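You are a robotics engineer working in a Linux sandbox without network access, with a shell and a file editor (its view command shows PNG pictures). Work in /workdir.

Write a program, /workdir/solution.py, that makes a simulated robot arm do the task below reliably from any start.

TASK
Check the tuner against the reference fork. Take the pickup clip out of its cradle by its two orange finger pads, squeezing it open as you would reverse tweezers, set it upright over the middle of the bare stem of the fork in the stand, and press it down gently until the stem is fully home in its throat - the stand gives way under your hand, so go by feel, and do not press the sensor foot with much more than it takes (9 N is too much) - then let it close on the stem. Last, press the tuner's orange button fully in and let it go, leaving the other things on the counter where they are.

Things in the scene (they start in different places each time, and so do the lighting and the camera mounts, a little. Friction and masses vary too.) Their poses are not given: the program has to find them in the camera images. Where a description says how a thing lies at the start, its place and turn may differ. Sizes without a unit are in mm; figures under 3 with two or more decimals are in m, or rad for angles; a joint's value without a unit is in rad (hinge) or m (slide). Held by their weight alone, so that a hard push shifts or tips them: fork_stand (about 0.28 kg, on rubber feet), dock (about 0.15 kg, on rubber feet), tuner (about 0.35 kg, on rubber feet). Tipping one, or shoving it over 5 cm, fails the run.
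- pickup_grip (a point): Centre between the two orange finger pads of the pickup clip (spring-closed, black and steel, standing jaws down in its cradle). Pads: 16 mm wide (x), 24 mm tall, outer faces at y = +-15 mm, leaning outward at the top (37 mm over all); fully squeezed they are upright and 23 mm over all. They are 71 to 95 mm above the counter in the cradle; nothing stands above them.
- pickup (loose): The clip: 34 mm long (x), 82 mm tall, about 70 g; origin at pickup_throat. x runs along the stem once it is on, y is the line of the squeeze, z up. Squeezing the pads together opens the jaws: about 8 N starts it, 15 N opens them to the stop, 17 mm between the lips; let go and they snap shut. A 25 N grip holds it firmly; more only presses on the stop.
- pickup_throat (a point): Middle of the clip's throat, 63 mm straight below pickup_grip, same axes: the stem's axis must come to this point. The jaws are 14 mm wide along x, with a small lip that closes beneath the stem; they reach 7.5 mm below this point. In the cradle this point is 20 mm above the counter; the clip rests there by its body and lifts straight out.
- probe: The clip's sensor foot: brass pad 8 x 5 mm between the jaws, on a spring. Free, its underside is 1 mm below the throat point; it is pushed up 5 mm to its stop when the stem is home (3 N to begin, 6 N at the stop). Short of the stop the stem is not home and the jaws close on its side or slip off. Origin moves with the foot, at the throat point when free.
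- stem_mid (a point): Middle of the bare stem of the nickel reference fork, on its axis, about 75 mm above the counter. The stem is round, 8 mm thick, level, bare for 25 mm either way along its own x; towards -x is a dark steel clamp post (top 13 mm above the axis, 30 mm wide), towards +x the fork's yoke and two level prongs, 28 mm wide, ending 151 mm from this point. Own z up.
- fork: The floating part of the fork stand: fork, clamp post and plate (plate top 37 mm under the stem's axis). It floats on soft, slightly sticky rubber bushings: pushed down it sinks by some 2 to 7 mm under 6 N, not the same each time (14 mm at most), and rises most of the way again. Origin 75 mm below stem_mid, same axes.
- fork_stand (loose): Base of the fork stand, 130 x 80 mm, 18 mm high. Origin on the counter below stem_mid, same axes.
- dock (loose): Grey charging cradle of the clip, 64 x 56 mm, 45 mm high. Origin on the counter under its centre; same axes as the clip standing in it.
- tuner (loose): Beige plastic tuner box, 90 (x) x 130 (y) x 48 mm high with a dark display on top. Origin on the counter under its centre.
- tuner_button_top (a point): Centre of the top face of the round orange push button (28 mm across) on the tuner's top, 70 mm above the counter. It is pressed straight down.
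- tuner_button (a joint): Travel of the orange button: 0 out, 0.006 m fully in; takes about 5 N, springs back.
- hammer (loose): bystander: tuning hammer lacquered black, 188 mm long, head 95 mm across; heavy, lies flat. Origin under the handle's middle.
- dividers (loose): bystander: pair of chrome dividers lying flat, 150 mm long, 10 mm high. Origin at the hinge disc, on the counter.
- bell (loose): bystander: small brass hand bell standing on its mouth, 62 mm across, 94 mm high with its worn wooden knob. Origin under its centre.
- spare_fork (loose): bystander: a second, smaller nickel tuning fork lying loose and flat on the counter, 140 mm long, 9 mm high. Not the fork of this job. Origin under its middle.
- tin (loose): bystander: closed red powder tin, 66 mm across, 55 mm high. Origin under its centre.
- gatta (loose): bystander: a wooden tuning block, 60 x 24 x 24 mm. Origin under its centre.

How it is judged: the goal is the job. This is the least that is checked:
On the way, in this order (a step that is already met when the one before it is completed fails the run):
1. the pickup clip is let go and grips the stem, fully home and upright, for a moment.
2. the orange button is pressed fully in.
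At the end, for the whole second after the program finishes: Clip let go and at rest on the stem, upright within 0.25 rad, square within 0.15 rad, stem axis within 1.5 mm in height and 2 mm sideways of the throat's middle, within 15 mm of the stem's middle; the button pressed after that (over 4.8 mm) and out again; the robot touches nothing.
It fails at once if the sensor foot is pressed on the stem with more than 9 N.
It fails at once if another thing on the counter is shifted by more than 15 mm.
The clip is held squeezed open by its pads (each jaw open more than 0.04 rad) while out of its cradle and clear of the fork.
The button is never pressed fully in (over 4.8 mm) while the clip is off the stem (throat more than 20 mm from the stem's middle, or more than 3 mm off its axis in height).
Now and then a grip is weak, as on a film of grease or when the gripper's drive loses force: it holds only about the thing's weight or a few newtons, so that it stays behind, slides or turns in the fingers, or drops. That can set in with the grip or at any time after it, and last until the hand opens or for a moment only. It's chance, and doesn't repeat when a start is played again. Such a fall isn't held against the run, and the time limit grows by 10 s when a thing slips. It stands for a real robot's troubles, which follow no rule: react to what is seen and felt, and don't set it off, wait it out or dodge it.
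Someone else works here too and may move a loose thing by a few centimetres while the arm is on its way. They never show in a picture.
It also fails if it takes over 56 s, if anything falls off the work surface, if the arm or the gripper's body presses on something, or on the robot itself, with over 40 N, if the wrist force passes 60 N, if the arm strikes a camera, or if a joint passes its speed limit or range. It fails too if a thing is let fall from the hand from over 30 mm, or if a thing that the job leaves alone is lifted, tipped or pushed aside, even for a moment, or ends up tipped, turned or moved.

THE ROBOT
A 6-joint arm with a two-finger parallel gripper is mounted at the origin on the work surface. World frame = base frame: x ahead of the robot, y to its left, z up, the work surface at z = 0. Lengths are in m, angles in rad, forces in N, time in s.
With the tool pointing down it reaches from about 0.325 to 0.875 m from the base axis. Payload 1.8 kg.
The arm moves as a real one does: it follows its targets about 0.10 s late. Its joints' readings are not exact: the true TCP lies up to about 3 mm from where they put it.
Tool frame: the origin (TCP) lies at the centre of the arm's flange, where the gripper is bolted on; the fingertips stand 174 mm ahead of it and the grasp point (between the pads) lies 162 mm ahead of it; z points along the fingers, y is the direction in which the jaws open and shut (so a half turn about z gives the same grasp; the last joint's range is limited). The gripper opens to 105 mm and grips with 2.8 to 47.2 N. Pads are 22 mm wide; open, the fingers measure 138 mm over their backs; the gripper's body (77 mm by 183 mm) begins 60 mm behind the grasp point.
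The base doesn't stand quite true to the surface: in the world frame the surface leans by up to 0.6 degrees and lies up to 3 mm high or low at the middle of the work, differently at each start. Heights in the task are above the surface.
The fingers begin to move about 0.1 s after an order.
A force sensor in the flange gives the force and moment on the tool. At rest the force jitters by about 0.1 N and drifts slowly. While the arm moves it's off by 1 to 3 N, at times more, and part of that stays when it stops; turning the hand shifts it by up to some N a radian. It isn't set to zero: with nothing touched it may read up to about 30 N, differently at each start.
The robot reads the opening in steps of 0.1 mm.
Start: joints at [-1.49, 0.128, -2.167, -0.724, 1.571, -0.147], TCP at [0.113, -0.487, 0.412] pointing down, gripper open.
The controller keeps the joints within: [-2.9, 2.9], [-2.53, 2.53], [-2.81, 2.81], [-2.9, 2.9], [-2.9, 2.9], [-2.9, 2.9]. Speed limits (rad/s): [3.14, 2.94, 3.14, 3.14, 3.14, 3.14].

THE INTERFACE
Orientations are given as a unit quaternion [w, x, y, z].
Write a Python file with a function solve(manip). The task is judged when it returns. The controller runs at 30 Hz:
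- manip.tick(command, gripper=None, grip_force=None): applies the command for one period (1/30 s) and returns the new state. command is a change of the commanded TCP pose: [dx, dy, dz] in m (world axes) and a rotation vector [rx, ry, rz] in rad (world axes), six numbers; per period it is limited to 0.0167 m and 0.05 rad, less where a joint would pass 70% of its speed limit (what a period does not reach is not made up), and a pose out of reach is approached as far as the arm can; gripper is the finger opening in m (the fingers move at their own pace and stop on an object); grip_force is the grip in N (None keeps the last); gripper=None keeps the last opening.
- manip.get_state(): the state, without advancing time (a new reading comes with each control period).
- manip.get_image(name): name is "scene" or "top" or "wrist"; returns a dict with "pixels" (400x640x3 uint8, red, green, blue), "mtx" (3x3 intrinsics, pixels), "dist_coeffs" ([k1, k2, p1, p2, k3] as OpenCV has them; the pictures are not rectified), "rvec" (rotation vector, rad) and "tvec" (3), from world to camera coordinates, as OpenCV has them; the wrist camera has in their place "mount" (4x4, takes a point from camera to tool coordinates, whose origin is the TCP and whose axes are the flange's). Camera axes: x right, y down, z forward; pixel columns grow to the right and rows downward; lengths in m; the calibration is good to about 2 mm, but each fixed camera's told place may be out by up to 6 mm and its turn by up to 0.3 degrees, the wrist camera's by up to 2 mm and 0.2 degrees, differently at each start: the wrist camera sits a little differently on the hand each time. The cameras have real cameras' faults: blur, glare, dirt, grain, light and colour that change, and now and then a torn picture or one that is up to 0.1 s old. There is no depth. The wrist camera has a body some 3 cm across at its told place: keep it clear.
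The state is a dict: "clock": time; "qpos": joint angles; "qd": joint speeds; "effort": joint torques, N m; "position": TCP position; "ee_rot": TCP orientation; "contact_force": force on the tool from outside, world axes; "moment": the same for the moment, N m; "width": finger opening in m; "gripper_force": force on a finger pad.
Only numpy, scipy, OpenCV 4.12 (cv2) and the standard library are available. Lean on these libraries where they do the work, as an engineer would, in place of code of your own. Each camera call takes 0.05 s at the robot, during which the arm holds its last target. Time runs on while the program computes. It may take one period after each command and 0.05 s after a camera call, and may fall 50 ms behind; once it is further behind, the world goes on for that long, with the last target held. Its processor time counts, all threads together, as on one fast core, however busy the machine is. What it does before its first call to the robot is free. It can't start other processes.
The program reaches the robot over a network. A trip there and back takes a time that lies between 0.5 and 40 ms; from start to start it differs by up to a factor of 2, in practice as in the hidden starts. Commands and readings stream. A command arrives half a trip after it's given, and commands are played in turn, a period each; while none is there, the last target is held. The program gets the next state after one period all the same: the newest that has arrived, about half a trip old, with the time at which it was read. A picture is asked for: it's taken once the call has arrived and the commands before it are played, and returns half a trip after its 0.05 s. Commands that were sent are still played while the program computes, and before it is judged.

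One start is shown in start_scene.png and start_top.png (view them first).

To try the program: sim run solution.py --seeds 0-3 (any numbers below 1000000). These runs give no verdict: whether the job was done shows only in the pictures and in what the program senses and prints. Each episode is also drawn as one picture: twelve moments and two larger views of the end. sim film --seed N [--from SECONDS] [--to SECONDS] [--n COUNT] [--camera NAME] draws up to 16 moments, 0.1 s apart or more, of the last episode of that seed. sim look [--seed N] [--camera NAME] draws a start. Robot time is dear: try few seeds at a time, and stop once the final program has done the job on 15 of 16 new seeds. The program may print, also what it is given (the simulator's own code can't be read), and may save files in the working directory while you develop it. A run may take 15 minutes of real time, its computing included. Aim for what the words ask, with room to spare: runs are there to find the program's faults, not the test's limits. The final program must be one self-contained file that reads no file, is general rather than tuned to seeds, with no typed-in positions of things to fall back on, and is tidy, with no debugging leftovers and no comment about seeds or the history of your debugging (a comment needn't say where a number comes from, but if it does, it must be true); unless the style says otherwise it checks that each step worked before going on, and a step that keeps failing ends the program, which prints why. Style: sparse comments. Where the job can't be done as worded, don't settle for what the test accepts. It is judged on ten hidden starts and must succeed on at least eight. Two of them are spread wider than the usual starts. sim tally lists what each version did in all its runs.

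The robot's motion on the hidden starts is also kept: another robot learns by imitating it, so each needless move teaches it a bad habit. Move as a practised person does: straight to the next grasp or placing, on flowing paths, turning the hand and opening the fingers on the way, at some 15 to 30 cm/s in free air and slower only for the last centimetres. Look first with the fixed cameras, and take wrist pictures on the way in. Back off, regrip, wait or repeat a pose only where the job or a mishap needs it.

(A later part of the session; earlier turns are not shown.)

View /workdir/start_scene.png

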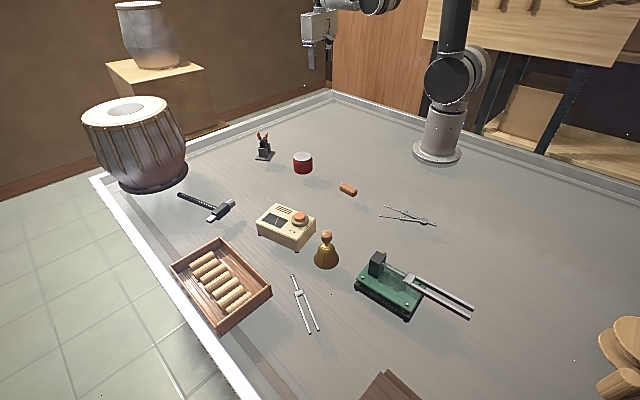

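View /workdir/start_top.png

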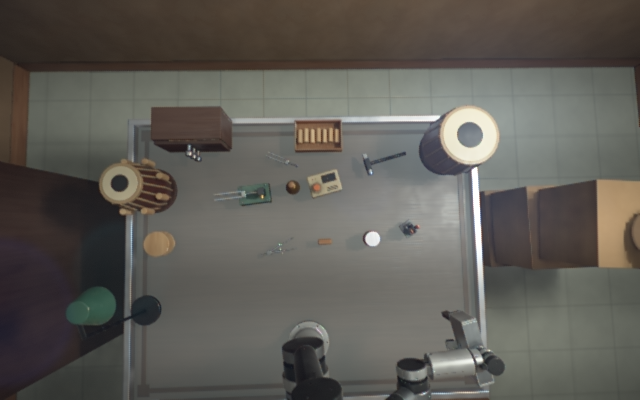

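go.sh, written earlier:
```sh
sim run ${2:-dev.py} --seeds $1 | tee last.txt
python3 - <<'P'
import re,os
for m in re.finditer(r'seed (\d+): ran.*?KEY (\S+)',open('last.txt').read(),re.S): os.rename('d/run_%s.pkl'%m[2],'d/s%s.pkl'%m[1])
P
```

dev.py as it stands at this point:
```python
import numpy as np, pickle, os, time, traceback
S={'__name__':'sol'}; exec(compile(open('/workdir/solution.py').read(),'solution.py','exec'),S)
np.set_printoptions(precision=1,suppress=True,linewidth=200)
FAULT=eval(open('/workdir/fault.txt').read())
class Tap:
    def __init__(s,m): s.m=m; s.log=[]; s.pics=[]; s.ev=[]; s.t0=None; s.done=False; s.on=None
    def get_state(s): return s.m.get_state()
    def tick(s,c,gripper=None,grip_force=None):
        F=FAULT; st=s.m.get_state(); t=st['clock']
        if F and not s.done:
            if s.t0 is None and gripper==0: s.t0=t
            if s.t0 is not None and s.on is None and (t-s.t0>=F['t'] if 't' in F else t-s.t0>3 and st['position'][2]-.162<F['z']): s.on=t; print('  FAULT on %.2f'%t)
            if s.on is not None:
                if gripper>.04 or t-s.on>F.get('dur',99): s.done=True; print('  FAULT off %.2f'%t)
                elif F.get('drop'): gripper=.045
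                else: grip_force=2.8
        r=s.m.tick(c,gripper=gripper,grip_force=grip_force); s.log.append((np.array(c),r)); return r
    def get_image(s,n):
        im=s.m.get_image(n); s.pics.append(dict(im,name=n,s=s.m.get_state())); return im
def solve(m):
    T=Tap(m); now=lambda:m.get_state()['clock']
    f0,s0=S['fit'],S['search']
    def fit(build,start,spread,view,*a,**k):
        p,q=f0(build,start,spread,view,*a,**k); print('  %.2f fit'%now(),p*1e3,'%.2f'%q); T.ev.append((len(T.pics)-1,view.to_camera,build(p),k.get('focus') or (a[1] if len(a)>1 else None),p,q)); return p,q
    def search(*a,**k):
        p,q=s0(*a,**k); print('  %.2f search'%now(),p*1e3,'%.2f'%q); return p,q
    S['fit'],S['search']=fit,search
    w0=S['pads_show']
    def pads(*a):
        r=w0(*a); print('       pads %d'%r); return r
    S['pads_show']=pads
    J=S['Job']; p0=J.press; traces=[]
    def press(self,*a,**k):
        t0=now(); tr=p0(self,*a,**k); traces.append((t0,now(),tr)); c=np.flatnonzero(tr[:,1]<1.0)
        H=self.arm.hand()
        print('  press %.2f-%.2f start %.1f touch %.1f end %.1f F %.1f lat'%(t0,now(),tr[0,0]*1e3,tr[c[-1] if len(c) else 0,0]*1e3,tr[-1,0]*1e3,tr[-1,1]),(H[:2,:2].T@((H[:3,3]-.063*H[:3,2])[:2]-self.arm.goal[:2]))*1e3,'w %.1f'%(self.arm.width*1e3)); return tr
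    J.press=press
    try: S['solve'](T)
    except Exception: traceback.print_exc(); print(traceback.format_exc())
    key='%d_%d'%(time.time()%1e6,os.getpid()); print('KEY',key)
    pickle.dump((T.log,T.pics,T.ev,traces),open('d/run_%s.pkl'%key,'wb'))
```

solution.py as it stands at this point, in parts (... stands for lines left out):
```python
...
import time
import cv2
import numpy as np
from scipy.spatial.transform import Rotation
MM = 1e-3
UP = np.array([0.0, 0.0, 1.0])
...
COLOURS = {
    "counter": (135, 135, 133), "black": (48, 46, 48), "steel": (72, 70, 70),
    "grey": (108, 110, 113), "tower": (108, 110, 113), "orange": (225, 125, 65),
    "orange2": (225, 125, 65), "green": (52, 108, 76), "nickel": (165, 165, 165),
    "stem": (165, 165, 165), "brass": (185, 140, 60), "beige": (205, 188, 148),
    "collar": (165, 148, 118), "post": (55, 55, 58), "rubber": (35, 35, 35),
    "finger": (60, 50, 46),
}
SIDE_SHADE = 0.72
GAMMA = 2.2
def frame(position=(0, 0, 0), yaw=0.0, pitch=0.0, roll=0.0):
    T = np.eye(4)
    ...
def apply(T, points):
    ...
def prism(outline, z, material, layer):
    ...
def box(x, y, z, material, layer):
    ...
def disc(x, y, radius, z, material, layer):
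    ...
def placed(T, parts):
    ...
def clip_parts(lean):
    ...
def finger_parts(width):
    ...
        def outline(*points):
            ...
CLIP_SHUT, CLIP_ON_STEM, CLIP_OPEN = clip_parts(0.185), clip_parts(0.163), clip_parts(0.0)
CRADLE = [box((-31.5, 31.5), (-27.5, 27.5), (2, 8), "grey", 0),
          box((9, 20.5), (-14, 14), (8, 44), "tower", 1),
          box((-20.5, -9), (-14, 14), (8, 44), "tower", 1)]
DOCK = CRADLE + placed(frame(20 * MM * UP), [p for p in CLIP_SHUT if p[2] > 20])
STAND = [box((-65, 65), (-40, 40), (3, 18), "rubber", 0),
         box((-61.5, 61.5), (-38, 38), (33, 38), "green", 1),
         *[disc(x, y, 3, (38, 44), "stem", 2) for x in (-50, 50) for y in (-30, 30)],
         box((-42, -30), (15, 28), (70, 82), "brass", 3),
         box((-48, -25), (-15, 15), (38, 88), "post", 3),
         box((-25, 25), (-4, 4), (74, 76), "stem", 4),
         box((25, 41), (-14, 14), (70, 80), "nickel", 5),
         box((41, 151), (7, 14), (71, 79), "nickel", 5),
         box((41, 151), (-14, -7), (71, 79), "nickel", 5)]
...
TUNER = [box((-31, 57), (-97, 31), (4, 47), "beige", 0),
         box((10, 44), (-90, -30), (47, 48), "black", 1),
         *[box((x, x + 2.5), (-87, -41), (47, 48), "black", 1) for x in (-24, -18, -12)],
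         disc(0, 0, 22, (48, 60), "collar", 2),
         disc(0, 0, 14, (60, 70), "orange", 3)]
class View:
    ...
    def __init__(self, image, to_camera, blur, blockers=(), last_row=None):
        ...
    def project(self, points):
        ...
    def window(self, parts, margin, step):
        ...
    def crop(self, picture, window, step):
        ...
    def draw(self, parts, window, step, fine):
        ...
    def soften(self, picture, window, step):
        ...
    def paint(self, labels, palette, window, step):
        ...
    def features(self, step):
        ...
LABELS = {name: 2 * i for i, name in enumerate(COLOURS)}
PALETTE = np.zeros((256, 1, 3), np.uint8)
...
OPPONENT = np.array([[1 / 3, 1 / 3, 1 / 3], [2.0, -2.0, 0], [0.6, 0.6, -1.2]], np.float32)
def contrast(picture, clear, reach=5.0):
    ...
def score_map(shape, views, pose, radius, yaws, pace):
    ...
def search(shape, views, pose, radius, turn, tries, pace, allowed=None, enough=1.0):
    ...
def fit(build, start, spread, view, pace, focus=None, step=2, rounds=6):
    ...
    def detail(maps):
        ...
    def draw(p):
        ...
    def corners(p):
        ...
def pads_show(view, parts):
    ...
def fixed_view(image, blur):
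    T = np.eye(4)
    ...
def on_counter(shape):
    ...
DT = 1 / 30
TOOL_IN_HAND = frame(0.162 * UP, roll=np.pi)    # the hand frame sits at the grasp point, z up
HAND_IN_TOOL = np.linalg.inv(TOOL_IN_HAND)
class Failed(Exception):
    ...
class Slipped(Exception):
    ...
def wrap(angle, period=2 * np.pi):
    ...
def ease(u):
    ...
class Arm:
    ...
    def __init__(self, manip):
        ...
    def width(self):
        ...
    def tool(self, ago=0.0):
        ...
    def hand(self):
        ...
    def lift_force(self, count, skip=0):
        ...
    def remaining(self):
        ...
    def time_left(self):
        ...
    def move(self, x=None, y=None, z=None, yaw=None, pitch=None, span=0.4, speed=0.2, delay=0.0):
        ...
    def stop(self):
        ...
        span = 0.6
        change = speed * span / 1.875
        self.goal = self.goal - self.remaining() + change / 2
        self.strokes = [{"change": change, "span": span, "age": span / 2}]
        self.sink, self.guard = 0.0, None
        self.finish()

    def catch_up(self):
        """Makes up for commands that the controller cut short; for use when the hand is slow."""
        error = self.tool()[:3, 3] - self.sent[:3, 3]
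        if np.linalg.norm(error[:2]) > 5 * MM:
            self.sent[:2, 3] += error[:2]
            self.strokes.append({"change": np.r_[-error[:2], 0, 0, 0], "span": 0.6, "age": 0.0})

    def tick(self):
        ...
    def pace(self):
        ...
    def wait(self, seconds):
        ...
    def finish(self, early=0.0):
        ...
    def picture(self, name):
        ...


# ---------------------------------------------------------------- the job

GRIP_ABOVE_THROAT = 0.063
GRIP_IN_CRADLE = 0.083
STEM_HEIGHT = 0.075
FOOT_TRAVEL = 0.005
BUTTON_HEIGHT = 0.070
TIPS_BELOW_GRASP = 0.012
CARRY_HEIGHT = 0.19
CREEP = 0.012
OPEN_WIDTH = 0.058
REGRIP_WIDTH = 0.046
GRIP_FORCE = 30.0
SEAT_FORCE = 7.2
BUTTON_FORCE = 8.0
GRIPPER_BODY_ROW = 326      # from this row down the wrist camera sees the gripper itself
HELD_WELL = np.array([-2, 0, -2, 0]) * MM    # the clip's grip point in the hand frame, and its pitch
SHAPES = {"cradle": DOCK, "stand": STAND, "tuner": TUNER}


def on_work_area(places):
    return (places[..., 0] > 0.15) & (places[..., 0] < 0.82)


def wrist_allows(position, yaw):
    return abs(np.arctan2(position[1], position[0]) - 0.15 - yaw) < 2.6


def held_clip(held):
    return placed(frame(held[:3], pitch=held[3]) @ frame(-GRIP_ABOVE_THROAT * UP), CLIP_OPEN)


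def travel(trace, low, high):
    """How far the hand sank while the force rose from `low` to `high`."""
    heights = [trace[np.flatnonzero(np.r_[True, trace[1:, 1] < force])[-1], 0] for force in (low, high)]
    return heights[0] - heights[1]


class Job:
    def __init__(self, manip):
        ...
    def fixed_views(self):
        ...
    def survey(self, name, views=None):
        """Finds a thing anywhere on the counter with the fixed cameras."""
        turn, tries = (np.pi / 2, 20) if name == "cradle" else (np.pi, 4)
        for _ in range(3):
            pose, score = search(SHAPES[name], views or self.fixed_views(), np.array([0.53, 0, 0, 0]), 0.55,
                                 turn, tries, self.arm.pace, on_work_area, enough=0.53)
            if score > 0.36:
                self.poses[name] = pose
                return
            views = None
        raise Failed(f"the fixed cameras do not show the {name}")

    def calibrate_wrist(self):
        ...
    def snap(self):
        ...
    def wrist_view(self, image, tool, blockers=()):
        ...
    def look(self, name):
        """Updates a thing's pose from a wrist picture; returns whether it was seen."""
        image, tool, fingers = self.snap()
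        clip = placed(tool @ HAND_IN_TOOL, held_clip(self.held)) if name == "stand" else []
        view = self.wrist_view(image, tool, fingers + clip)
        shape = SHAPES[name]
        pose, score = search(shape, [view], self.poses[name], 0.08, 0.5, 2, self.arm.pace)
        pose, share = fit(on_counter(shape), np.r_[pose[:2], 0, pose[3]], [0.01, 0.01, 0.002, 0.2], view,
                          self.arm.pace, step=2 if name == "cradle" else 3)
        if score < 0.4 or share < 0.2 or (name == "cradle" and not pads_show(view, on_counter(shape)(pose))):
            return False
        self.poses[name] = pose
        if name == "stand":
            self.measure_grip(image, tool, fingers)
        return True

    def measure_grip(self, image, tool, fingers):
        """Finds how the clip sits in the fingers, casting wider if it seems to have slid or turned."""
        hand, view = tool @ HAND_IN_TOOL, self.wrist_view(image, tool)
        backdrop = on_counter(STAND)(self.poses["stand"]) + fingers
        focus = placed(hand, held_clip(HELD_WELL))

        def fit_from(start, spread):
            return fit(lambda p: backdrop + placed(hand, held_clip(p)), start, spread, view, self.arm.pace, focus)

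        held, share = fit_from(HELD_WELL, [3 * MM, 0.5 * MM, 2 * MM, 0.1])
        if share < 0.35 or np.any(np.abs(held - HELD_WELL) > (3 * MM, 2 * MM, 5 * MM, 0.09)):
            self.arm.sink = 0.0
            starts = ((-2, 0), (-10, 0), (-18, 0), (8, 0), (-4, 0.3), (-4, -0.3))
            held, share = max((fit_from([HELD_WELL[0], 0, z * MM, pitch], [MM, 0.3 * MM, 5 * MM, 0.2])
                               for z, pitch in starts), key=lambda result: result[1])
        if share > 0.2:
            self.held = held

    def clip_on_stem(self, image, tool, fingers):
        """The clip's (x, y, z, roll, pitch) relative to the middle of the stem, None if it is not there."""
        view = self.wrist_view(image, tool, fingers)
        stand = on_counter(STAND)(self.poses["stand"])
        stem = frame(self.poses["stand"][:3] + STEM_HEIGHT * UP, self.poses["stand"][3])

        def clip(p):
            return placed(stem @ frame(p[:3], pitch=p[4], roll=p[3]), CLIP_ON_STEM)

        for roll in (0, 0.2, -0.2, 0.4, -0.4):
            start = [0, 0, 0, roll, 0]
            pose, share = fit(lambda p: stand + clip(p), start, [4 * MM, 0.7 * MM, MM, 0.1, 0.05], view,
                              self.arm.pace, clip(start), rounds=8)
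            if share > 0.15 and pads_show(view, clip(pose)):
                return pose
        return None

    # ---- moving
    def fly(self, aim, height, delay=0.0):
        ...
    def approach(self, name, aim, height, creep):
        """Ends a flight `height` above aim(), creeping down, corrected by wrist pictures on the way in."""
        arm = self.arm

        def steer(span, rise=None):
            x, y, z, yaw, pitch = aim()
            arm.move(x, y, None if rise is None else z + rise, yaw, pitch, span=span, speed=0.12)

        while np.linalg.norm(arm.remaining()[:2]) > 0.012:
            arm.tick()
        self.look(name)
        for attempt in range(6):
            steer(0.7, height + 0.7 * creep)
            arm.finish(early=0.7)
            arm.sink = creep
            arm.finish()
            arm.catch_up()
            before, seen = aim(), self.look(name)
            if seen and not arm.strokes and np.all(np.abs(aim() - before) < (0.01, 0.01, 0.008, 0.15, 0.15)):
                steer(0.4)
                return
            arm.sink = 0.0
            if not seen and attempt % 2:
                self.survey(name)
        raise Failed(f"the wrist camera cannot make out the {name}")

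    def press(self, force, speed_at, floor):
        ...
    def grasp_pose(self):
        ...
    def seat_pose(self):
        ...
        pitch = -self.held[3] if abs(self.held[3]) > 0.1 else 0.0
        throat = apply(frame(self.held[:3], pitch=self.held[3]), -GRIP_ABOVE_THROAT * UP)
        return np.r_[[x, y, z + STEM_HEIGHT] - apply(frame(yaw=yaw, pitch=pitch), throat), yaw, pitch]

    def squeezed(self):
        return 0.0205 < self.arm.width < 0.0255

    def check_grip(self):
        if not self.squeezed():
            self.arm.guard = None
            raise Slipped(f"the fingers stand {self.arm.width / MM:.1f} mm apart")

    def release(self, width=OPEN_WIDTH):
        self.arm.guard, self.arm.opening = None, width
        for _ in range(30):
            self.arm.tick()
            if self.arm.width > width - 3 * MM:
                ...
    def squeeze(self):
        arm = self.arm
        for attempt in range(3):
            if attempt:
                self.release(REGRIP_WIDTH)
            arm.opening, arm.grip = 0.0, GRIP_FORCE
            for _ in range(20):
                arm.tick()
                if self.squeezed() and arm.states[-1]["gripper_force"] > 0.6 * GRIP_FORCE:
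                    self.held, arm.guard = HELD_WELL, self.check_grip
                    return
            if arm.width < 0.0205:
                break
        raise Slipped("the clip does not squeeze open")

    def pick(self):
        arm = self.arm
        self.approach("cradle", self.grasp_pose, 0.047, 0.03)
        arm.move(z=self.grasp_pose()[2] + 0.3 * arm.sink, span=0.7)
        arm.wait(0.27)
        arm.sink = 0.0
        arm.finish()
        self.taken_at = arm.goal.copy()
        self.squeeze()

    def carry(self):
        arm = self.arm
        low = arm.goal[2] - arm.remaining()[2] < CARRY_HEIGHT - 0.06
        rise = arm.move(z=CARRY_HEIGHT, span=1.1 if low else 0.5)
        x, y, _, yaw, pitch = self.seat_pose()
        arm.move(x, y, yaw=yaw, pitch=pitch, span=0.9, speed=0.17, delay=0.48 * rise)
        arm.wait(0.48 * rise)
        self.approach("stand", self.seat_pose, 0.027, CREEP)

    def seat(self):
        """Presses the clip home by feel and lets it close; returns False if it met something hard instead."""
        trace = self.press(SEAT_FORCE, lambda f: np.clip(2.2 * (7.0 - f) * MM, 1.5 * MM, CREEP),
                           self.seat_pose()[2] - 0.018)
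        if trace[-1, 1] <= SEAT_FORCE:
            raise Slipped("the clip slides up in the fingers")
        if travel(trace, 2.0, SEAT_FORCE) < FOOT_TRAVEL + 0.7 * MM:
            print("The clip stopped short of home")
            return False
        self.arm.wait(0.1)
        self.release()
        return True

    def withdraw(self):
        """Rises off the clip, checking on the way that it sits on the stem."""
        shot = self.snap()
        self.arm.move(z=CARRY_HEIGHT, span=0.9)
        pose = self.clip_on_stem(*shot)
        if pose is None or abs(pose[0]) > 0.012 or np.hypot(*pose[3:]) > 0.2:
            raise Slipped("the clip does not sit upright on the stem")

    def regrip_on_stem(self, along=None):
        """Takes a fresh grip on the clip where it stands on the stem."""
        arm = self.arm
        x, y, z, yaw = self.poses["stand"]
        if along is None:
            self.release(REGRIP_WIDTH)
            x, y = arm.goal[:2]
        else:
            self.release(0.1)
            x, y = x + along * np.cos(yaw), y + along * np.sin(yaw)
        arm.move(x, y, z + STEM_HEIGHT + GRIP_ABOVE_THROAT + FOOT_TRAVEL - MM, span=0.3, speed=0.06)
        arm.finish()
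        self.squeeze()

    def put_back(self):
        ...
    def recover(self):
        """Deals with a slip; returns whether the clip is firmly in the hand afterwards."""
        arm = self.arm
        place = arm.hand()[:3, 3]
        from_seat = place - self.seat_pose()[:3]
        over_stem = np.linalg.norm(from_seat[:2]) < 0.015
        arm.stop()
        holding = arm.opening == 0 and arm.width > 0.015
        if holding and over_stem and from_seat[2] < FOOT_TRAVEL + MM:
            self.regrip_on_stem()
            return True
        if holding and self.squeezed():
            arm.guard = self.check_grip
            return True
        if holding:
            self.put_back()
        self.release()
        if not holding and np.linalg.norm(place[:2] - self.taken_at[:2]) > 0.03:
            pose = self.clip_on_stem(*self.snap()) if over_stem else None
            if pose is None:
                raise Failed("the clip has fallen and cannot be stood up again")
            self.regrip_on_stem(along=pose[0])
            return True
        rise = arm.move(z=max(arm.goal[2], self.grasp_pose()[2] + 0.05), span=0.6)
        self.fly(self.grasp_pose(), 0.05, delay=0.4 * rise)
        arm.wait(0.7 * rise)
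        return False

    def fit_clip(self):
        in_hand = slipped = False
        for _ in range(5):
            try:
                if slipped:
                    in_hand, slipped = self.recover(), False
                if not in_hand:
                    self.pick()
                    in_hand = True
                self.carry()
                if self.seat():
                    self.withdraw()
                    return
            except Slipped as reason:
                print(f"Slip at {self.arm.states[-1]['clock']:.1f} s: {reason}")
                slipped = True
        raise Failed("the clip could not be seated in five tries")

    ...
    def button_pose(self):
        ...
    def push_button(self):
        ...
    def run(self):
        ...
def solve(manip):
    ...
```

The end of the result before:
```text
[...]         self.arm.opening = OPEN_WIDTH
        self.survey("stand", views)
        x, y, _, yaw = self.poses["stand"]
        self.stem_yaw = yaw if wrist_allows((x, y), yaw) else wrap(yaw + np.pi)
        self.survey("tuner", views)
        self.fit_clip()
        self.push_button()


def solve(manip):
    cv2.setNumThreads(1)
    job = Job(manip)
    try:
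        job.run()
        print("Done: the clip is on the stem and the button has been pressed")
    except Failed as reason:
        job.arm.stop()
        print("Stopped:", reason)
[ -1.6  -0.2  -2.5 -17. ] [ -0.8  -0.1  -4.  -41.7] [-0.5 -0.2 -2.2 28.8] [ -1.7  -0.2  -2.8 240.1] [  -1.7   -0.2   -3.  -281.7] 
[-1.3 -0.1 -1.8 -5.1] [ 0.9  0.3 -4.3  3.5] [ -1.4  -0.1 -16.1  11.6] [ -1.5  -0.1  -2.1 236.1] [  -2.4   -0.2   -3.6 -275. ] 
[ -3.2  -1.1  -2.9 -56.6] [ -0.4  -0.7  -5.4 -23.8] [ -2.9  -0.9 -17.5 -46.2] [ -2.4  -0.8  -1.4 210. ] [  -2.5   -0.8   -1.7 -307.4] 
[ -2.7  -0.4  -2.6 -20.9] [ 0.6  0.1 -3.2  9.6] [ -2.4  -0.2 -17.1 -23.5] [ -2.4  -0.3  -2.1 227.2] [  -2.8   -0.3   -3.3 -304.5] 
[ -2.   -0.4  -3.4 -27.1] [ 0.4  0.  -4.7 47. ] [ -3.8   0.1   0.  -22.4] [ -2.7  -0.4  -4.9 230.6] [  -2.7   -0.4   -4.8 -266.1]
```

```bash
cd /workdir; python3 - <<'E'
s=open('solution.py').read()
def R(a,b):
    global s
    assert s.count(a)==1,a
    s=s.replace(a,b)
R('''    def catch_up(self):
        """Makes up for commands that the controller cut short; for use when the hand is slow."""
''','''    def settle(self):
        """Lets sideways motion die away, so that a stale picture is as good as a fresh one."""
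        for _ in range(10):
            if np.linalg.norm((self.states[-1]["position"] - self.states[-3]["position"])[:2]) < 0.8 * MM:
                break
            self.tick()
        # Make up for any commands that the controller cut short.
''')
R('arm.catch_up()','arm.settle()'); R('height + 0.7 * creep','height + 0.8 * creep')
R('from_seat[2] < FOOT_TRAVEL + MM','from_seat[2] < FOOT_TRAVEL + 4 * MM')
R('''0.3 * arm.sink, span=0.7)''','''0.3 * arm.sink, span=0.7)    # the creep covers the rest''')
R('''def wrist_allows(position, yaw):
''','''def wrist_allows(position, yaw):
    """Whether the last joint stays well inside its range with the hand there."""
''')
open('solution.py','w').write(s)
s=open('dev.py').read()
s=s.replace("grip_force=grip_force); s.log","""grip_force=grip_force)
        if F and F.get('fake') and s.on and not s.done: r=dict(r,width=.0225)
        s.log""").replace("    T=Tap(m);","    if FAULT and FAULT.get('rev'): S['wrist_allows']=(lambda w:lambda p,y:w(p,y) and y<1)(S['wrist_allows'])\n    T=Tap(m);")
open('dev.py','w').write(s)
E
i=0; for f in "dict(t=.35,drop=1,fake=1,dur=.9)" "dict(t=2.3)" "dict(z=.147)" "dict(t=99,rev=1)" "dict(t=.75)" "dict(t=1.9,drop=1,fake=1,dur=.3)"; do echo "$f" > fault.txt; echo "== $f"; bash go.sh $((31+i)) | grep -v search; i=$((i+1)); done; echo None > fault.txt
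```

```text
== dict(t=.35,drop=1,fake=1,dur=.9)
seed 31: ran (27.12 s, 0.05 s of it while the program computed)
 : {'wrist_N': 11.92, 'joint_speed': 0.28}; upsets: ['fork_stand was moved 18 mm at 12.1 s']
 0.13 fit [ 1.6 1.4 -0.6] 0.61
 3.03 S0.78 [ 508.2 -311.9 -0.5 -692.4] 0.83 pads 1
 3.92 S0.67 [ 507.2 -311.5 -1.9 -727.2] 0.86 pads 1
 FAULT on 5.02
 FAULT off 5.95
 Slip at 6.0 s: the fingers stand 45.0 mm apart
 7.57 S0.68 [ 508.5 -313.6 -0. -704.2] 0.82 pads 1
 8.45 S0.65 [ 507.4 -312.1 -3. -730.5] 0.87 pads 1
 13.10 S0.71 [ 593.1 141.5 0.9 1522.7] 0.65
 13.23 fit [-1.2 -0.5 -0.4 4. ] 0.57
 14.21 S0.73 [ 592. 140.7 0. 1501.8] 0.57
 14.41 fit [ -1.3 -1. -0.6 -14.5] 0.50
 press 14.41-18.98 start 165.4 touch 141.4 end 130.3 F 7.3 lat [ 0.3 -0.3] w 22.6
 19.66 fit [ 1.9 -0.5 2. -26.2 20. ] 0.74 pads 1
 21.64 S0.76 [ 557. -147.4 -3. 494.4] 0.61
 22.73 S0.74 [ 557.3 -147.8 -3.4 489.8] 0.56
 press 22.82-24.89 start 107.4 touch 83.7 end 77.3 F 8.3 lat [ 0.3 -0.9] w 0.4
 Done: the clip is on the stem and the button has been pressed
1 run

== dict(t=2.3)
seed 32: ran (24.37 s, 0.1 s of it while the program computed)
 : {'wrist_N': 12.44, 'joint_speed': 0.21}
 0.14 fit [ 0.5 -0.1 -0.8] 0.61
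 4.17 S0.83 [ 661.6 -137.1 1.9 522.1] 0.89 pads 1
 5.06 S0.83 [ 661. -137.2 0.6 524.7] 0.64 pads 1
 FAULT on 8.09
 Slip at 8.2 s: the fingers stand 39.4 mm apart
 press 10.89-12.49 start 148.4 touch 109.7 end 108.6 F 3.9 lat [ 1.2 -0.8] w 35.2
 press 13.12-13.76 start 109.4 touch 107.1 end 104.4 F 3.7 lat [-0. -2.7] w 35.2
 press 14.39-15.03 start 104.7 touch 99.8 end 97.9 F 4.4 lat [2.7 0.2] w 35.1
 FAULT off 15.03
 15.99 S0.42 [746.2 -78.1 -0.4 426.7] 0.13
 16.96 S0.49 [ 750.2 -207.3 -0.3 254.6] 0.28 pads 0
 17.92 S0.49 [ 750.2 -207.1 -0.2 276.5] 0.24 pads 0
 Stopped: the fixed cameras do not show the cradle
1 run

== dict(z=.147)
seed 33: ran (25.61 s, 0.1 s of it while the program computed)
 : {'wrist_N': 12.25, 'joint_speed': 0.2}; upsets: ['fork_stand was moved 18 mm at 7.2 s']
 0.13 fit [ 2.6 0. -0.5] 0.60
 2.42 S0.76 [ 419. -429.4 1.5 -371.7] 0.60 pads 1
 3.33 S0.71 [ 418. -429.1 1.3 -391.3] 0.60 pads 1
 7.88 S0.75 [ 511.5 102.5 -0.7 1276.6] 0.69
 8.05 fit [-2. -0.3 -1.9 -3.4] 0.45
 9.03 S0.80 [ 511.6 101.8 -2.4 1271. ] 0.72
 9.20 fit [-1.9 -0.4 -2.3 4.4] 0.57
 FAULT on 10.80
 Slip at 10.9 s: the fingers stand 40.1 mm apart
 FAULT off 11.17
 12.52 S0.79 [ 511.6 101.6 -2.4 1281.6] 0.66
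 12.72 fit [ -3.6 -0.4 -0.4 -40.4] 0.52
 13.60 S0.81 [ 511.5 102.4 -1.6 1274. ] 0.70
 13.77 fit [ -3.7 -0.6 -0.2 -19.7] 0.53
 press 13.77-18.27 start 161.4 touch 135.0 end 125.4 F 7.2 lat [ 0.4 -0.5] w 22.5
 18.88 fit [ 1.9 -0.6 1.1 -22.4 20.9] 0.61 pads 1
 20.19 S0.71 [ 457.6 -38.2 -2.7 -301.3] 0.60
 21.11 S0.74 [ 457.5 -38.9 -2.9 -287.6] 0.44
 press 21.14-23.38 start 113.5 touch 81.8 end 76.3 F 8.2 lat [ 0.3 -0.8] w 0.4
 Done: the clip is on the stem and the button has been pressed
1 run

== dict(t=99,rev=1)
seed 34: ran (23.81 s, 0.05 s of it while the program computed)
 : {'wrist_N': 12.33, 'joint_speed': 0.47}
 0.14 fit [-0.3 -0.4 -1. ] 0.66
 4.10 S0.82 [547.7 -9.1 -0.7 473.9] 0.91 pads 1
 5.03 S0.78 [547.6 -8.6 -0. 461.9] 0.79 pads 1
 8.86 S0.76 [ 458.9 115.4 0.3 1695.2] 0.69
 9.03 fit [ -2.9 -0.1 -4.5 -23.6] 0.76
 9.93 S0.72 [ 459. 113.1 -0.9 1707.8] 0.58
 10.12 fit [ -3.7 -0.1 -5.4 -18.2] 0.79
 press 10.12-14.79 start 168.0 touch 142.5 end 132.1 F 7.3 lat [0.8 0.2] w 22.5
 15.52 fit [ -0. 1.3 0.7 37. -54.9] 0.82 pads 1
 18.41 S0.78 [ 558.2 -345.7 -4.2 111.6] 0.62
 19.33 S0.80 [ 558.4 -344.8 -4.3 105.1] 0.55
 press 19.40-21.57 start 111.3 touch 78.4 end 73.0 F 8.0 lat [1.1 0.4] w 0.4
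 Done: the clip is on the stem and the button has been pressed
1 run

== dict(t=.75)
seed 35: ran (30.41 s, 0.05 s of it while the program computed)
 : {'wrist_N': 15.64, 'joint_speed': 0.29}; upsets: ['fork_stand was moved 22 mm at 14.7 s']
 0.17 fit [-0.2 0.6 0.2] 0.63
 3.63 S0.78 [ 592.9 -230.7 0.2 231.5] 0.73 pads 1
 4.49 S0.74 [ 592.9 -230.8 -0.5 215. ] 0.67 pads 1
 FAULT on 6.03
 Slip at 6.1 s: the fingers stand 39.2 mm apart
 press 6.83-9.89 start 144.0 touch 81.5 end 81.2 F 3.0 lat [ 0.8 -0.6] w 35.5
 FAULT off 9.89
 10.89 S0.72 [ 593.6 -231.3 -0.1 230.5] 0.70 pads 1
 11.86 S0.73 [ 594.3 -230.9 0.8 229. ] 0.67 pads 1
 15.95 S0.74 [ 479.3 92.7 -0.8 2053.9] 0.64
 16.18 fit [-1.2 -0.2 -1.3 -6.3] 0.60
 17.24 S0.78 [ 479.4 92.3 -1. 2047. ] 0.60
 17.44 fit [-1.5 -0.3 -2.8 -1.5] 0.59
 press 17.44-21.48 start 161.7 touch 144.2 end 133.4 F 7.2 lat [ 0.1 -0.4] w 22.5
 22.20 fit [ -0. -0.6 2.8 -17.6 29.9] 0.83 pads 1
 25.07 S0.65 [ 499. -358.6 -1.3 -614.8] 0.46
 26.23 S0.67 [ 499.3 -358. -1.3 -586.3] 0.41
 press 26.33-28.17 start 108.5 touch 81.2 end 75.6 F 8.7 lat [-0.3 -0.6] w 0.4
 Done: the clip is on the stem and the button has been pressed
1 run

== dict(t=1.9,drop=1,fake=1,dur=.3)
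seed 36: ran (27.44 s, 0.2 s of it while the program computed)
 : {'wrist_N': 11.65, 'joint_speed': 0.31}
 0.14 fit [1.1 0.8 0.4] 0.64
 3.08 S0.79 [ 510.6 -294.4 2.9 278.2] 0.68 pads 1
 4.04 S0.78 [ 506.4 -294.9 3.1 350.7] 0.71 pads 1
 FAULT on 6.71
 FAULT off 7.04
 Slip at 7.1 s: the fingers stand 44.3 mm apart
 press 9.68-13.07 start 151.1 touch 82.0 end 82.0 F -0.0 lat [-0.1 -0.7] w 0.4
 14.18 S0.25 [ 506.6 -295.8 1.5 305.6] 0.24
 15.14 S0.36 [ 436.5 -278.5 -0.1 137.2] 0.47
 16.07 S0.32 [ 443.5 -274.4 0.7 142.9] 0.47
 19.63 S0.38 [ 593.1 -154.9 -0.5 432.6] 0.13
 20.57 S0.38 [ 593.9 -152.7 0.7 737.7] 0.09
 Stopped: the fixed cameras do not show the cradle
1 run
```

```bash
cd /workdir; sim film --seed 32 --from 7.9 --to 15.4 --n 12 --camera wrist
```

```text
picture: /workdir/pics/part_4_32.png
```

View /workdir/pics/part_4_32.png

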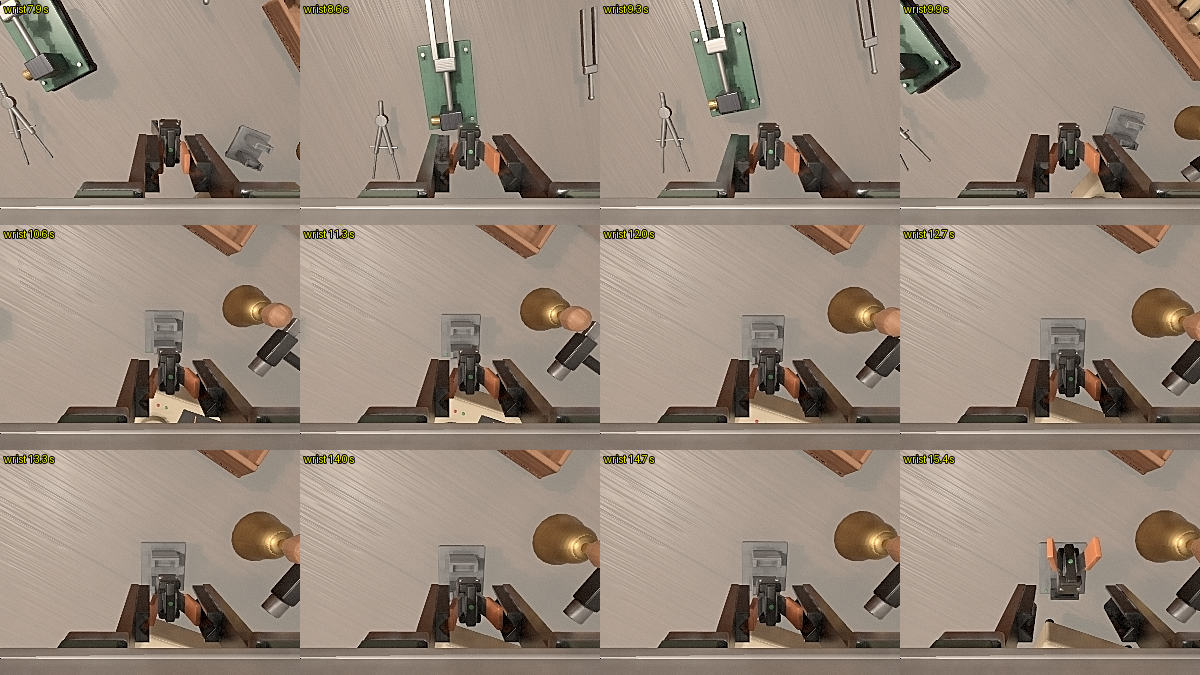

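```bash
cd /workdir; python3 - <<'E'
s=open('solution.py').read()
def R(a,b,n=1):
    global s
    assert s.count(a)==n,(a,s.count(a))
    s=s.replace(a,b)
def B(a,b,new):
    global s
    i=s.index(a); j=s.index(b,i); s=s[:i]+new+s[j:]
B('def held_clip(','def travel(','''def held_clip(held, shape):
    return placed(frame(held[:3], pitch=held[3]) @ frame(-GRIP_ABOVE_THROAT * UP), shape)


''')
R('''        clip = placed(tool @ HAND_IN_TOOL, held_clip(self.held)) if name == "stand" else []
''','''        clip_shape = CLIP_OPEN if self.squeezed() else CLIP_SHUT
        clip = placed(tool @ HAND_IN_TOOL, held_clip(self.held, clip_shape)) if name == "stand" else []
''')
R('self.measure_grip(image, tool, fingers)','self.measure_grip(image, tool, fingers, clip_shape)')
R('def measure_grip(self, image, tool, fingers)','def measure_grip(self, image, tool, fingers, shape)')
R('''        focus = placed(hand, held_clip(HELD_WELL))

        def fit_from(start, spread):
            return fit(lambda p: backdrop + placed(hand, held_clip(p)), start, spread, view, self.arm.pace, focus)
''','''
        def clip(p):
            return placed(hand, held_clip(p, shape))

        def fit_from(start, spread):
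            return fit(lambda p: backdrop + clip(p), start, spread, view, self.arm.pace, clip(HELD_WELL))
''')
R('[MM, 0.3 * MM, 5 * MM, 0.2]','[2 * MM, 0.3 * MM, 5 * MM, 0.2]')
R('self.seat_pose()[2] - 0.018','self.seat_pose()[2] - 0.021')
R('FOOT_TRAVEL = 0.005\n','FOOT_TRAVEL = 0.005\nON_SHUT_JAWS = 0.0105       # the throat above the stem\'s axis when the shut jaws rest on the stem\n')
R('''    def check_grip(self):
        if not self.squeezed():
            self.arm.guard = None
            raise Slipped(f"the fingers stand {self.arm.width / MM:.1f} mm apart")
''','''    def holding(self):
        return self.arm.opening == 0 and self.arm.width > 0.015

    def check_squeezed(self):
        if not self.squeezed():
            raise Slipped(f"the fingers stand {self.arm.width / MM:.1f} mm apart")

    def check_holding(self):
        if not self.holding():
            raise Slipped("the fingers are empty")
''')
R('HELD_WELL, self.check_grip','HELD_WELL, self.check_squeezed')
B('    def regrip_on_stem(','    def fit_clip(','''    def regrip_on_stem(self, throat_height, along=None):
        """Takes a fresh grip on the clip where it stands on the stem."""
        arm = self.arm
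        x, y, z, yaw = self.poses["stand"]
        if along is None:
            self.release(REGRIP_WIDTH)
            x, y = arm.goal[:2]
        else:
            self.release(0.1)
            x, y = x + along * np.cos(yaw), y + along * np.sin(yaw)
        arm.move(x, y, z + STEM_HEIGHT + throat_height + GRIP_ABOVE_THROAT - MM, span=0.2, speed=0.06)
        arm.finish()
        self.squeeze()

    def put_back(self):
        """Lowers the clip into the cradle below it; returns whether it went in."""
        arm = self.arm
        x, y, z, yaw, _ = self.taken_at
        arm.move(x, y, yaw=yaw)
        trace = self.press(2.5, lambda f: 0.03 if arm.goal[2] > z + 0.015 else CREEP, z - 0.002)
        return trace[-1, 0] < z + 0.012 or not self.holding()

    def rest_on_stem(self):
        """Carries the weakly held clip on to the stem, which takes its weight for a fresh grip."""
        self.arm.guard = self.check_holding
        self.carry()
        if not self.squeezed():
            self.press(1.5, lambda f: 0.8 * CREEP, self.seat_pose()[2] + 2 * MM)
            self.regrip_on_stem(ON_SHUT_JAWS)
        self.arm.guard = self.check_squeezed

    def recover(self):
        """Deals with a slip; returns whether the clip is firmly in the hand afterwards."""
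        arm = self.arm
        place = arm.hand()[:3, 3]
        from_seat = place - self.seat_pose()[:3]
        from_cradle = np.linalg.norm(place[:2] - self.taken_at[:2])
        over_stem = np.linalg.norm(from_seat[:2]) < 0.015
        arm.stop()
        if self.holding():
            if over_stem and from_seat[2] < FOOT_TRAVEL + 4 * MM:
                self.regrip_on_stem(FOOT_TRAVEL)
                return True
            if self.squeezed():
                arm.guard = self.check_squeezed
                return True
            if from_cradle > 6 * MM or not self.put_back():
                self.rest_on_stem()
                return True
        self.release()
        if from_cradle > 0.03:
            pose = self.clip_on_stem(*self.snap()) if over_stem else None
            if pose is None:
                raise Failed("the clip has fallen and cannot be stood up again")
            self.regrip_on_stem(FOOT_TRAVEL, along=pose[0])
            return True
        rise = arm.move(z=max(arm.goal[2], self.grasp_pose()[2] + 0.06), span=0.6)
        self.fly(self.grasp_pose(), 0.06, delay=0.4 * rise)
        arm.wait(0.7 * rise)
        return False

''')
R('''        low = arm.goal[2] - arm.remaining()[2] < CARRY_HEIGHT - 0.06
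        rise = arm.move(z=CARRY_HEIGHT, span=1.1 if low else 0.5)
        x, y, _, yaw, pitch = self.seat_pose()
''','''        x, y, z, yaw, pitch = self.seat_pose()
        over_stem = np.linalg.norm(arm.goal[:2] - (x, y)) < 0.012
        rise = arm.move(z=z + 0.036 if over_stem else CARRY_HEIGHT, speed=0.098)
''')
R('''        arm.wait(0.48 * rise)
''','''        arm.wait(0.8 * rise)
''')
R('''raise Failed(f"the wrist camera cannot make out the {name}")''','''raise Failed(f"the wrist camera cannot make out the {WORDS[name]}")''')
R('''do not show the {name}")''','''do not show the {WORDS[name]}")''')
R('''"tuner": TUNER}
''','''"tuner": TUNER}
WORDS = {"cradle": "clip in its cradle", "stand": "fork stand", "tuner": "tuner"}
''')
open('solution.py','w').write(s)
E
for c in "32|dict(t=2.3)" "37|dict(t=1.6)" "38|dict(z=.158)" "39|dict(t=.6)" "40|dict(t=1.9,drop=1,fake=1,dur=.3)" "41|dict(z=.137)"; do echo "${c#*|}" > fault.txt; echo "== $c"; bash go.sh ${c%|*} | grep -v search; done; echo None > fault.txt
```

```text
== 32|dict(t=2.3)
seed 32: ran (28.19 s)
 : {'wrist_N': 11.62, 'joint_speed': 0.21}
 0.14 fit [ 0.5 -0.1 -0.8] 0.61
 4.15 S0.83 [ 661.5 -137.2 1.7 523.5] 0.88 pads 1
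 5.04 S0.83 [ 661.1 -137.1 0.6 537.2] 0.64 pads 1
 FAULT on 8.11
 Slip at 8.2 s: the fingers stand 39.4 mm apart
 9.41 S0.71 [ 515.7 200.9 0.1 1306.1] 0.23
 9.61 fit [-2.2 -0.1 0.7 34.1] 0.63
 10.61 S0.74 [ 515.6 199.2 0.2 1343.5] 0.73
 10.81 fit [-1.8 0. 1.4 32.8] 0.75
 press 10.81-12.57 start 162.5 touch 147.3 end 147.0 F 2.0 lat [ 0.6 -0.5] w 35.2
 FAULT off 12.57
 13.97 S0.81 [ 515.5 199.3 0.1 1339. ] 0.72
 14.10 fit [ -4.6 -0.3 -1.1 -20.9] 0.75
 14.99 S0.80 [ 515.6 199.3 -1.6 1347.5] 0.75
 15.19 fit [ -4.7 -0.3 -0.9 -18.4] 0.76
 press 15.19-19.69 start 164.4 touch 141.3 end 130.8 F 7.2 lat [ 0.5 -0.5] w 22.5
 20.38 fit [ 0.8 -0.6 3.9 -37.6 29.5] 0.85 pads 1
 22.95 S0.78 [ 539.1 -193.9 -3.1 174.1] 0.67
 23.88 S0.83 [ 539.3 -194.8 -5.2 173.2] 0.66
 press 23.98-25.95 start 112.0 touch 83.8 end 77.9 F 8.1 lat [ 0.2 -0.8] w 0.4
 Done: the clip is on the stem and the button has been pressed
1 run

== 37|dict(t=1.6)
seed 37: ran (28.6 s, 0.05 s of it while the program computed)
 : {'wrist_N': 10.95, 'joint_speed': 0.33}
 0.13 fit [ 0.3 -0.3 0.4] 0.64
 3.42 S0.80 [ 585. -291.6 2.4 -671.7] 0.76 pads 1
 4.31 S0.76 [ 583.4 -292.6 1.4 -731.8] 0.73 pads 1
 FAULT on 6.64
 Slip at 6.7 s: the fingers stand 27.7 mm apart
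 10.08 S0.71 [ 534.1 43.1 -2. 1775.3] 0.65
 10.18 fit [-0.1 0.2 0.2 13.5] 0.74
 11.07 S0.76 [ 533.5 43.6 -2.3 1762.9] 0.53
 11.17 fit [-0.3 0.2 -0. 13.2] 0.78
 press 11.17-13.13 start 162.3 touch 146.0 end 145.6 F 1.8 lat [ 0.4 -0.4] w 35.7
 FAULT off 13.13
 14.48 S0.77 [ 533.9 43.7 -1.5 1758.1] 0.60
 14.65 fit [-0.4 -0.5 -2.9 -8. ] 0.84
 15.53 S0.78 [ 533.7 43.4 -3.3 1764.4] 0.58
 15.72 fit [-0.6 -0.4 -2.5 2.5] 0.84
 press 15.72-21.06 start 164.7 touch 138.6 end 127.5 F 7.2 lat [ 0.1 -0.4] w 22.5
 21.74 fit [ 1.8 -0.1 2.6 -22.8 33.7] 0.74 pads 1
 23.19 S0.61 [ 425.7 -124.5 -2. -177.2] 0.54
 24.14 S0.66 [ 426.6 -124.1 -0.7 -168.6] 0.52
 press 24.24-26.38 start 111.1 touch 82.3 end 76.3 F 8.1 lat [-0.7 -0.1] w 0.4
 Done: the clip is on the stem and the button has been pressed
1 run

== 38|dict(z=.158)
seed 38: ran (30.17 s)
 : {'wrist_N': 13.3, 'joint_speed': 0.32}; upsets: ['fork_stand was moved 34 mm at 3.7 s']
 0.14 fit [-0.2 0.5 -1. ] 0.53
 3.05 S0.78 [ 502.1 -258.8 0. -424.5] 0.87 pads 1
 3.94 S0.78 [ 500.7 -258.2 -0.5 -436.9] 0.89 pads 1
 8.21 S0.75 [ 502.8 -17. -1.8 1703.9] 0.74
 8.34 fit [ -2.2 -0.9 -1.1 -33.7] 0.82
 9.51 S0.74 [ 502. -18. -1.2 1687.3] 0.61
 9.71 fit [ -2.8 -1.2 -3.4 -28. ] 0.83
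 FAULT on 10.04
 Slip at 10.1 s: the fingers stand 39.2 mm apart
 10.90 S0.71 [ 503.1 -18.3 -0.4 1688.3] 0.64
 11.10 fit [ -3.7 -1.2 -3.4 -35.5] 0.74
 11.99 S0.76 [ 502.7 -18.1 -2.9 1692.4] 0.71
 12.19 fit [ -2.9 -0.9 -1.4 -23.4] 0.70
 press 12.19-14.66 start 167.5 touch 145.8 end 145.0 F 2.0 lat [-0.4 -0.4] w 35.1
 FAULT off 14.66
 16.05 S0.73 [ 502.7 -18.3 -1.6 1687.6] 0.67
 16.22 fit [ -3. -1. -2.4 -20.3] 0.83
 17.12 S0.76 [ 502.5 -18.5 -1.9 1690.9] 0.63
 17.28 fit [ -2.5 -0.9 -1.6 -11.1] 0.83
 press 17.28-21.95 start 164.6 touch 138.5 end 128.1 F 7.3 lat [-0.1 -0.3] w 22.5
 22.68 fit [ 1.6 0.3 0.9 -9.6 5.6] 0.67 pads 1
 24.94 S0.71 [ 573.3 -351.8 -4.5 -725.8] 0.63
 25.87 S0.67 [ 572.4 -345.7 -0.8 -727.8] 0.48
 press 25.97-27.93 start 110.0 touch 84.0 end 78.7 F 8.2 lat [-0.3 -0.8] w 0.4
 Done: the clip is on the stem and the button has been pressed
1 run

== 39|dict(t=.6)
seed 39: ran (28.39 s)
 : {'wrist_N': 24.48, 'joint_speed': 0.3}
 0.14 fit [ 1.3 0.9 -0.1] 0.61
 3.78 S0.82 [458.8 3.3 1. 128.3] 0.86 pads 1
 4.67 S0.79 [458.7 3.1 0.7 128.6] 0.83 pads 1
 FAULT on 6.08
 Slip at 6.1 s: the fingers stand 39.4 mm apart
 press 6.44-8.57 start 116.7 touch 82.9 end 82.5 F 3.7 lat [ 1.1 -0.1] w 35.4
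 FAULT off 8.57
 9.57 S0.73 [459.6 2.2 1.7 135.2] 0.81 pads 1
 10.51 S0.78 [459.3 2.1 -0.8 141.7] 0.84 pads 1
 13.67 S0.72 [ 526.5 168.1 1. 1344.9] 0.76
 13.83 fit [ -2.3 -1.2 -0. -21.3] 0.75
 14.72 S0.75 [ 526. 167.4 -0.2 1329.8] 0.72
 14.93 fit [-3.1 -1.4 -2. -3.4] 0.79
 press 14.93-19.26 start 164.2 touch 142.4 end 131.4 F 7.3 lat [ 0.6 -0.3] w 22.5
 19.98 fit [ 2. -0.1 1. -3.3 5. ] 0.70 pads 1
 22.92 S0.58 [ 596.5 -287.2 -3.8 442.1] 0.48
 23.88 S0.65 [ 596.5 -287.5 -5.3 440.6] 0.49
 press 24.02-26.15 start 109.7 touch 81.7 end 76.0 F 8.3 lat [-0. -1.] w 0.4
 Done: the clip is on the stem and the button has been pressed
1 run

== 40|dict(t=1.9,drop=1,fake=1,dur=.3)
seed 40: ran (9.87 s, 0.05 s of it while the program computed)
 : {'wrist_N': 10.18, 'joint_speed': 0.21}
 0.07 fit [ 0.5 -0.8 -0.1] 0.61
 3.52 S0.77 [ 583.9 -181.7 -3.2 -641.7] 0.93 pads 1
 4.44 S0.77 [ 582.9 -181.7 -1.6 -651.2] 0.86 pads 1
 FAULT on 7.08
 FAULT off 7.41
 Slip at 7.4 s: the fingers stand 44.4 mm apart
 Stopped: the clip has fallen and cannot be stood up again
1 run

== 41|dict(z=.137)
seed 41: ran (28.2 s, 0.12 s of it while the program computed)
 : {'wrist_N': 12.47, 'joint_speed': 0.3}; upsets: ['fork_stand was moved 15 mm at 3.7 s']
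 0.13 fit [ 1.6 0. -1.7] 0.63
 3.76 S0.81 [480.5 -43.6 0.4 144. ] 0.91 pads 1
 4.61 S0.82 [478.6 -44.3 -0. 133.7] 0.89 pads 1
 8.46 S0.71 [ 522.7 184.9 -0.6 1923.7] 0.71
 8.56 fit [ -3.1 -0.3 -1.3 -42.3] 0.67
 9.57 S0.73 [ 521.6 184.8 -1.4 1909. ] 0.61
 9.74 fit [ -2.3 -0.8 -1. -10.4] 0.76
 FAULT on 12.14
 Slip at 12.2 s: the fingers stand 27.5 mm apart
 FAULT off 12.47
 13.78 S0.74 [ 521.8 185. -1.8 1905.1] 0.61
 13.95 fit [-2.4 -0.9 -3.2 -9.7] 0.77
 14.83 S0.74 [ 521.5 185. -1.1 1906.9] 0.64
 15.00 fit [-2.4 -0.9 -3. 0.9] 0.76
 press 15.00-19.73 start 164.9 touch 140.5 end 130.7 F 7.3 lat [ 0.5 -0.6] w 22.6
 20.41 fit [ 3.2 0.2 0.8 -0.9 0.5] 0.75 pads 1
 22.96 S0.72 [ 474.4 -218.3 -1.5 590.1] 0.62
 23.88 S0.75 [ 475. -218.1 -2.4 576. ] 0.50
 press 23.98-25.98 start 112.6 touch 85.1 end 79.7 F 8.4 lat [-0.3 -0.4] w 0.4
 Done: the clip is on the stem and the button has been pressed
1 run
```

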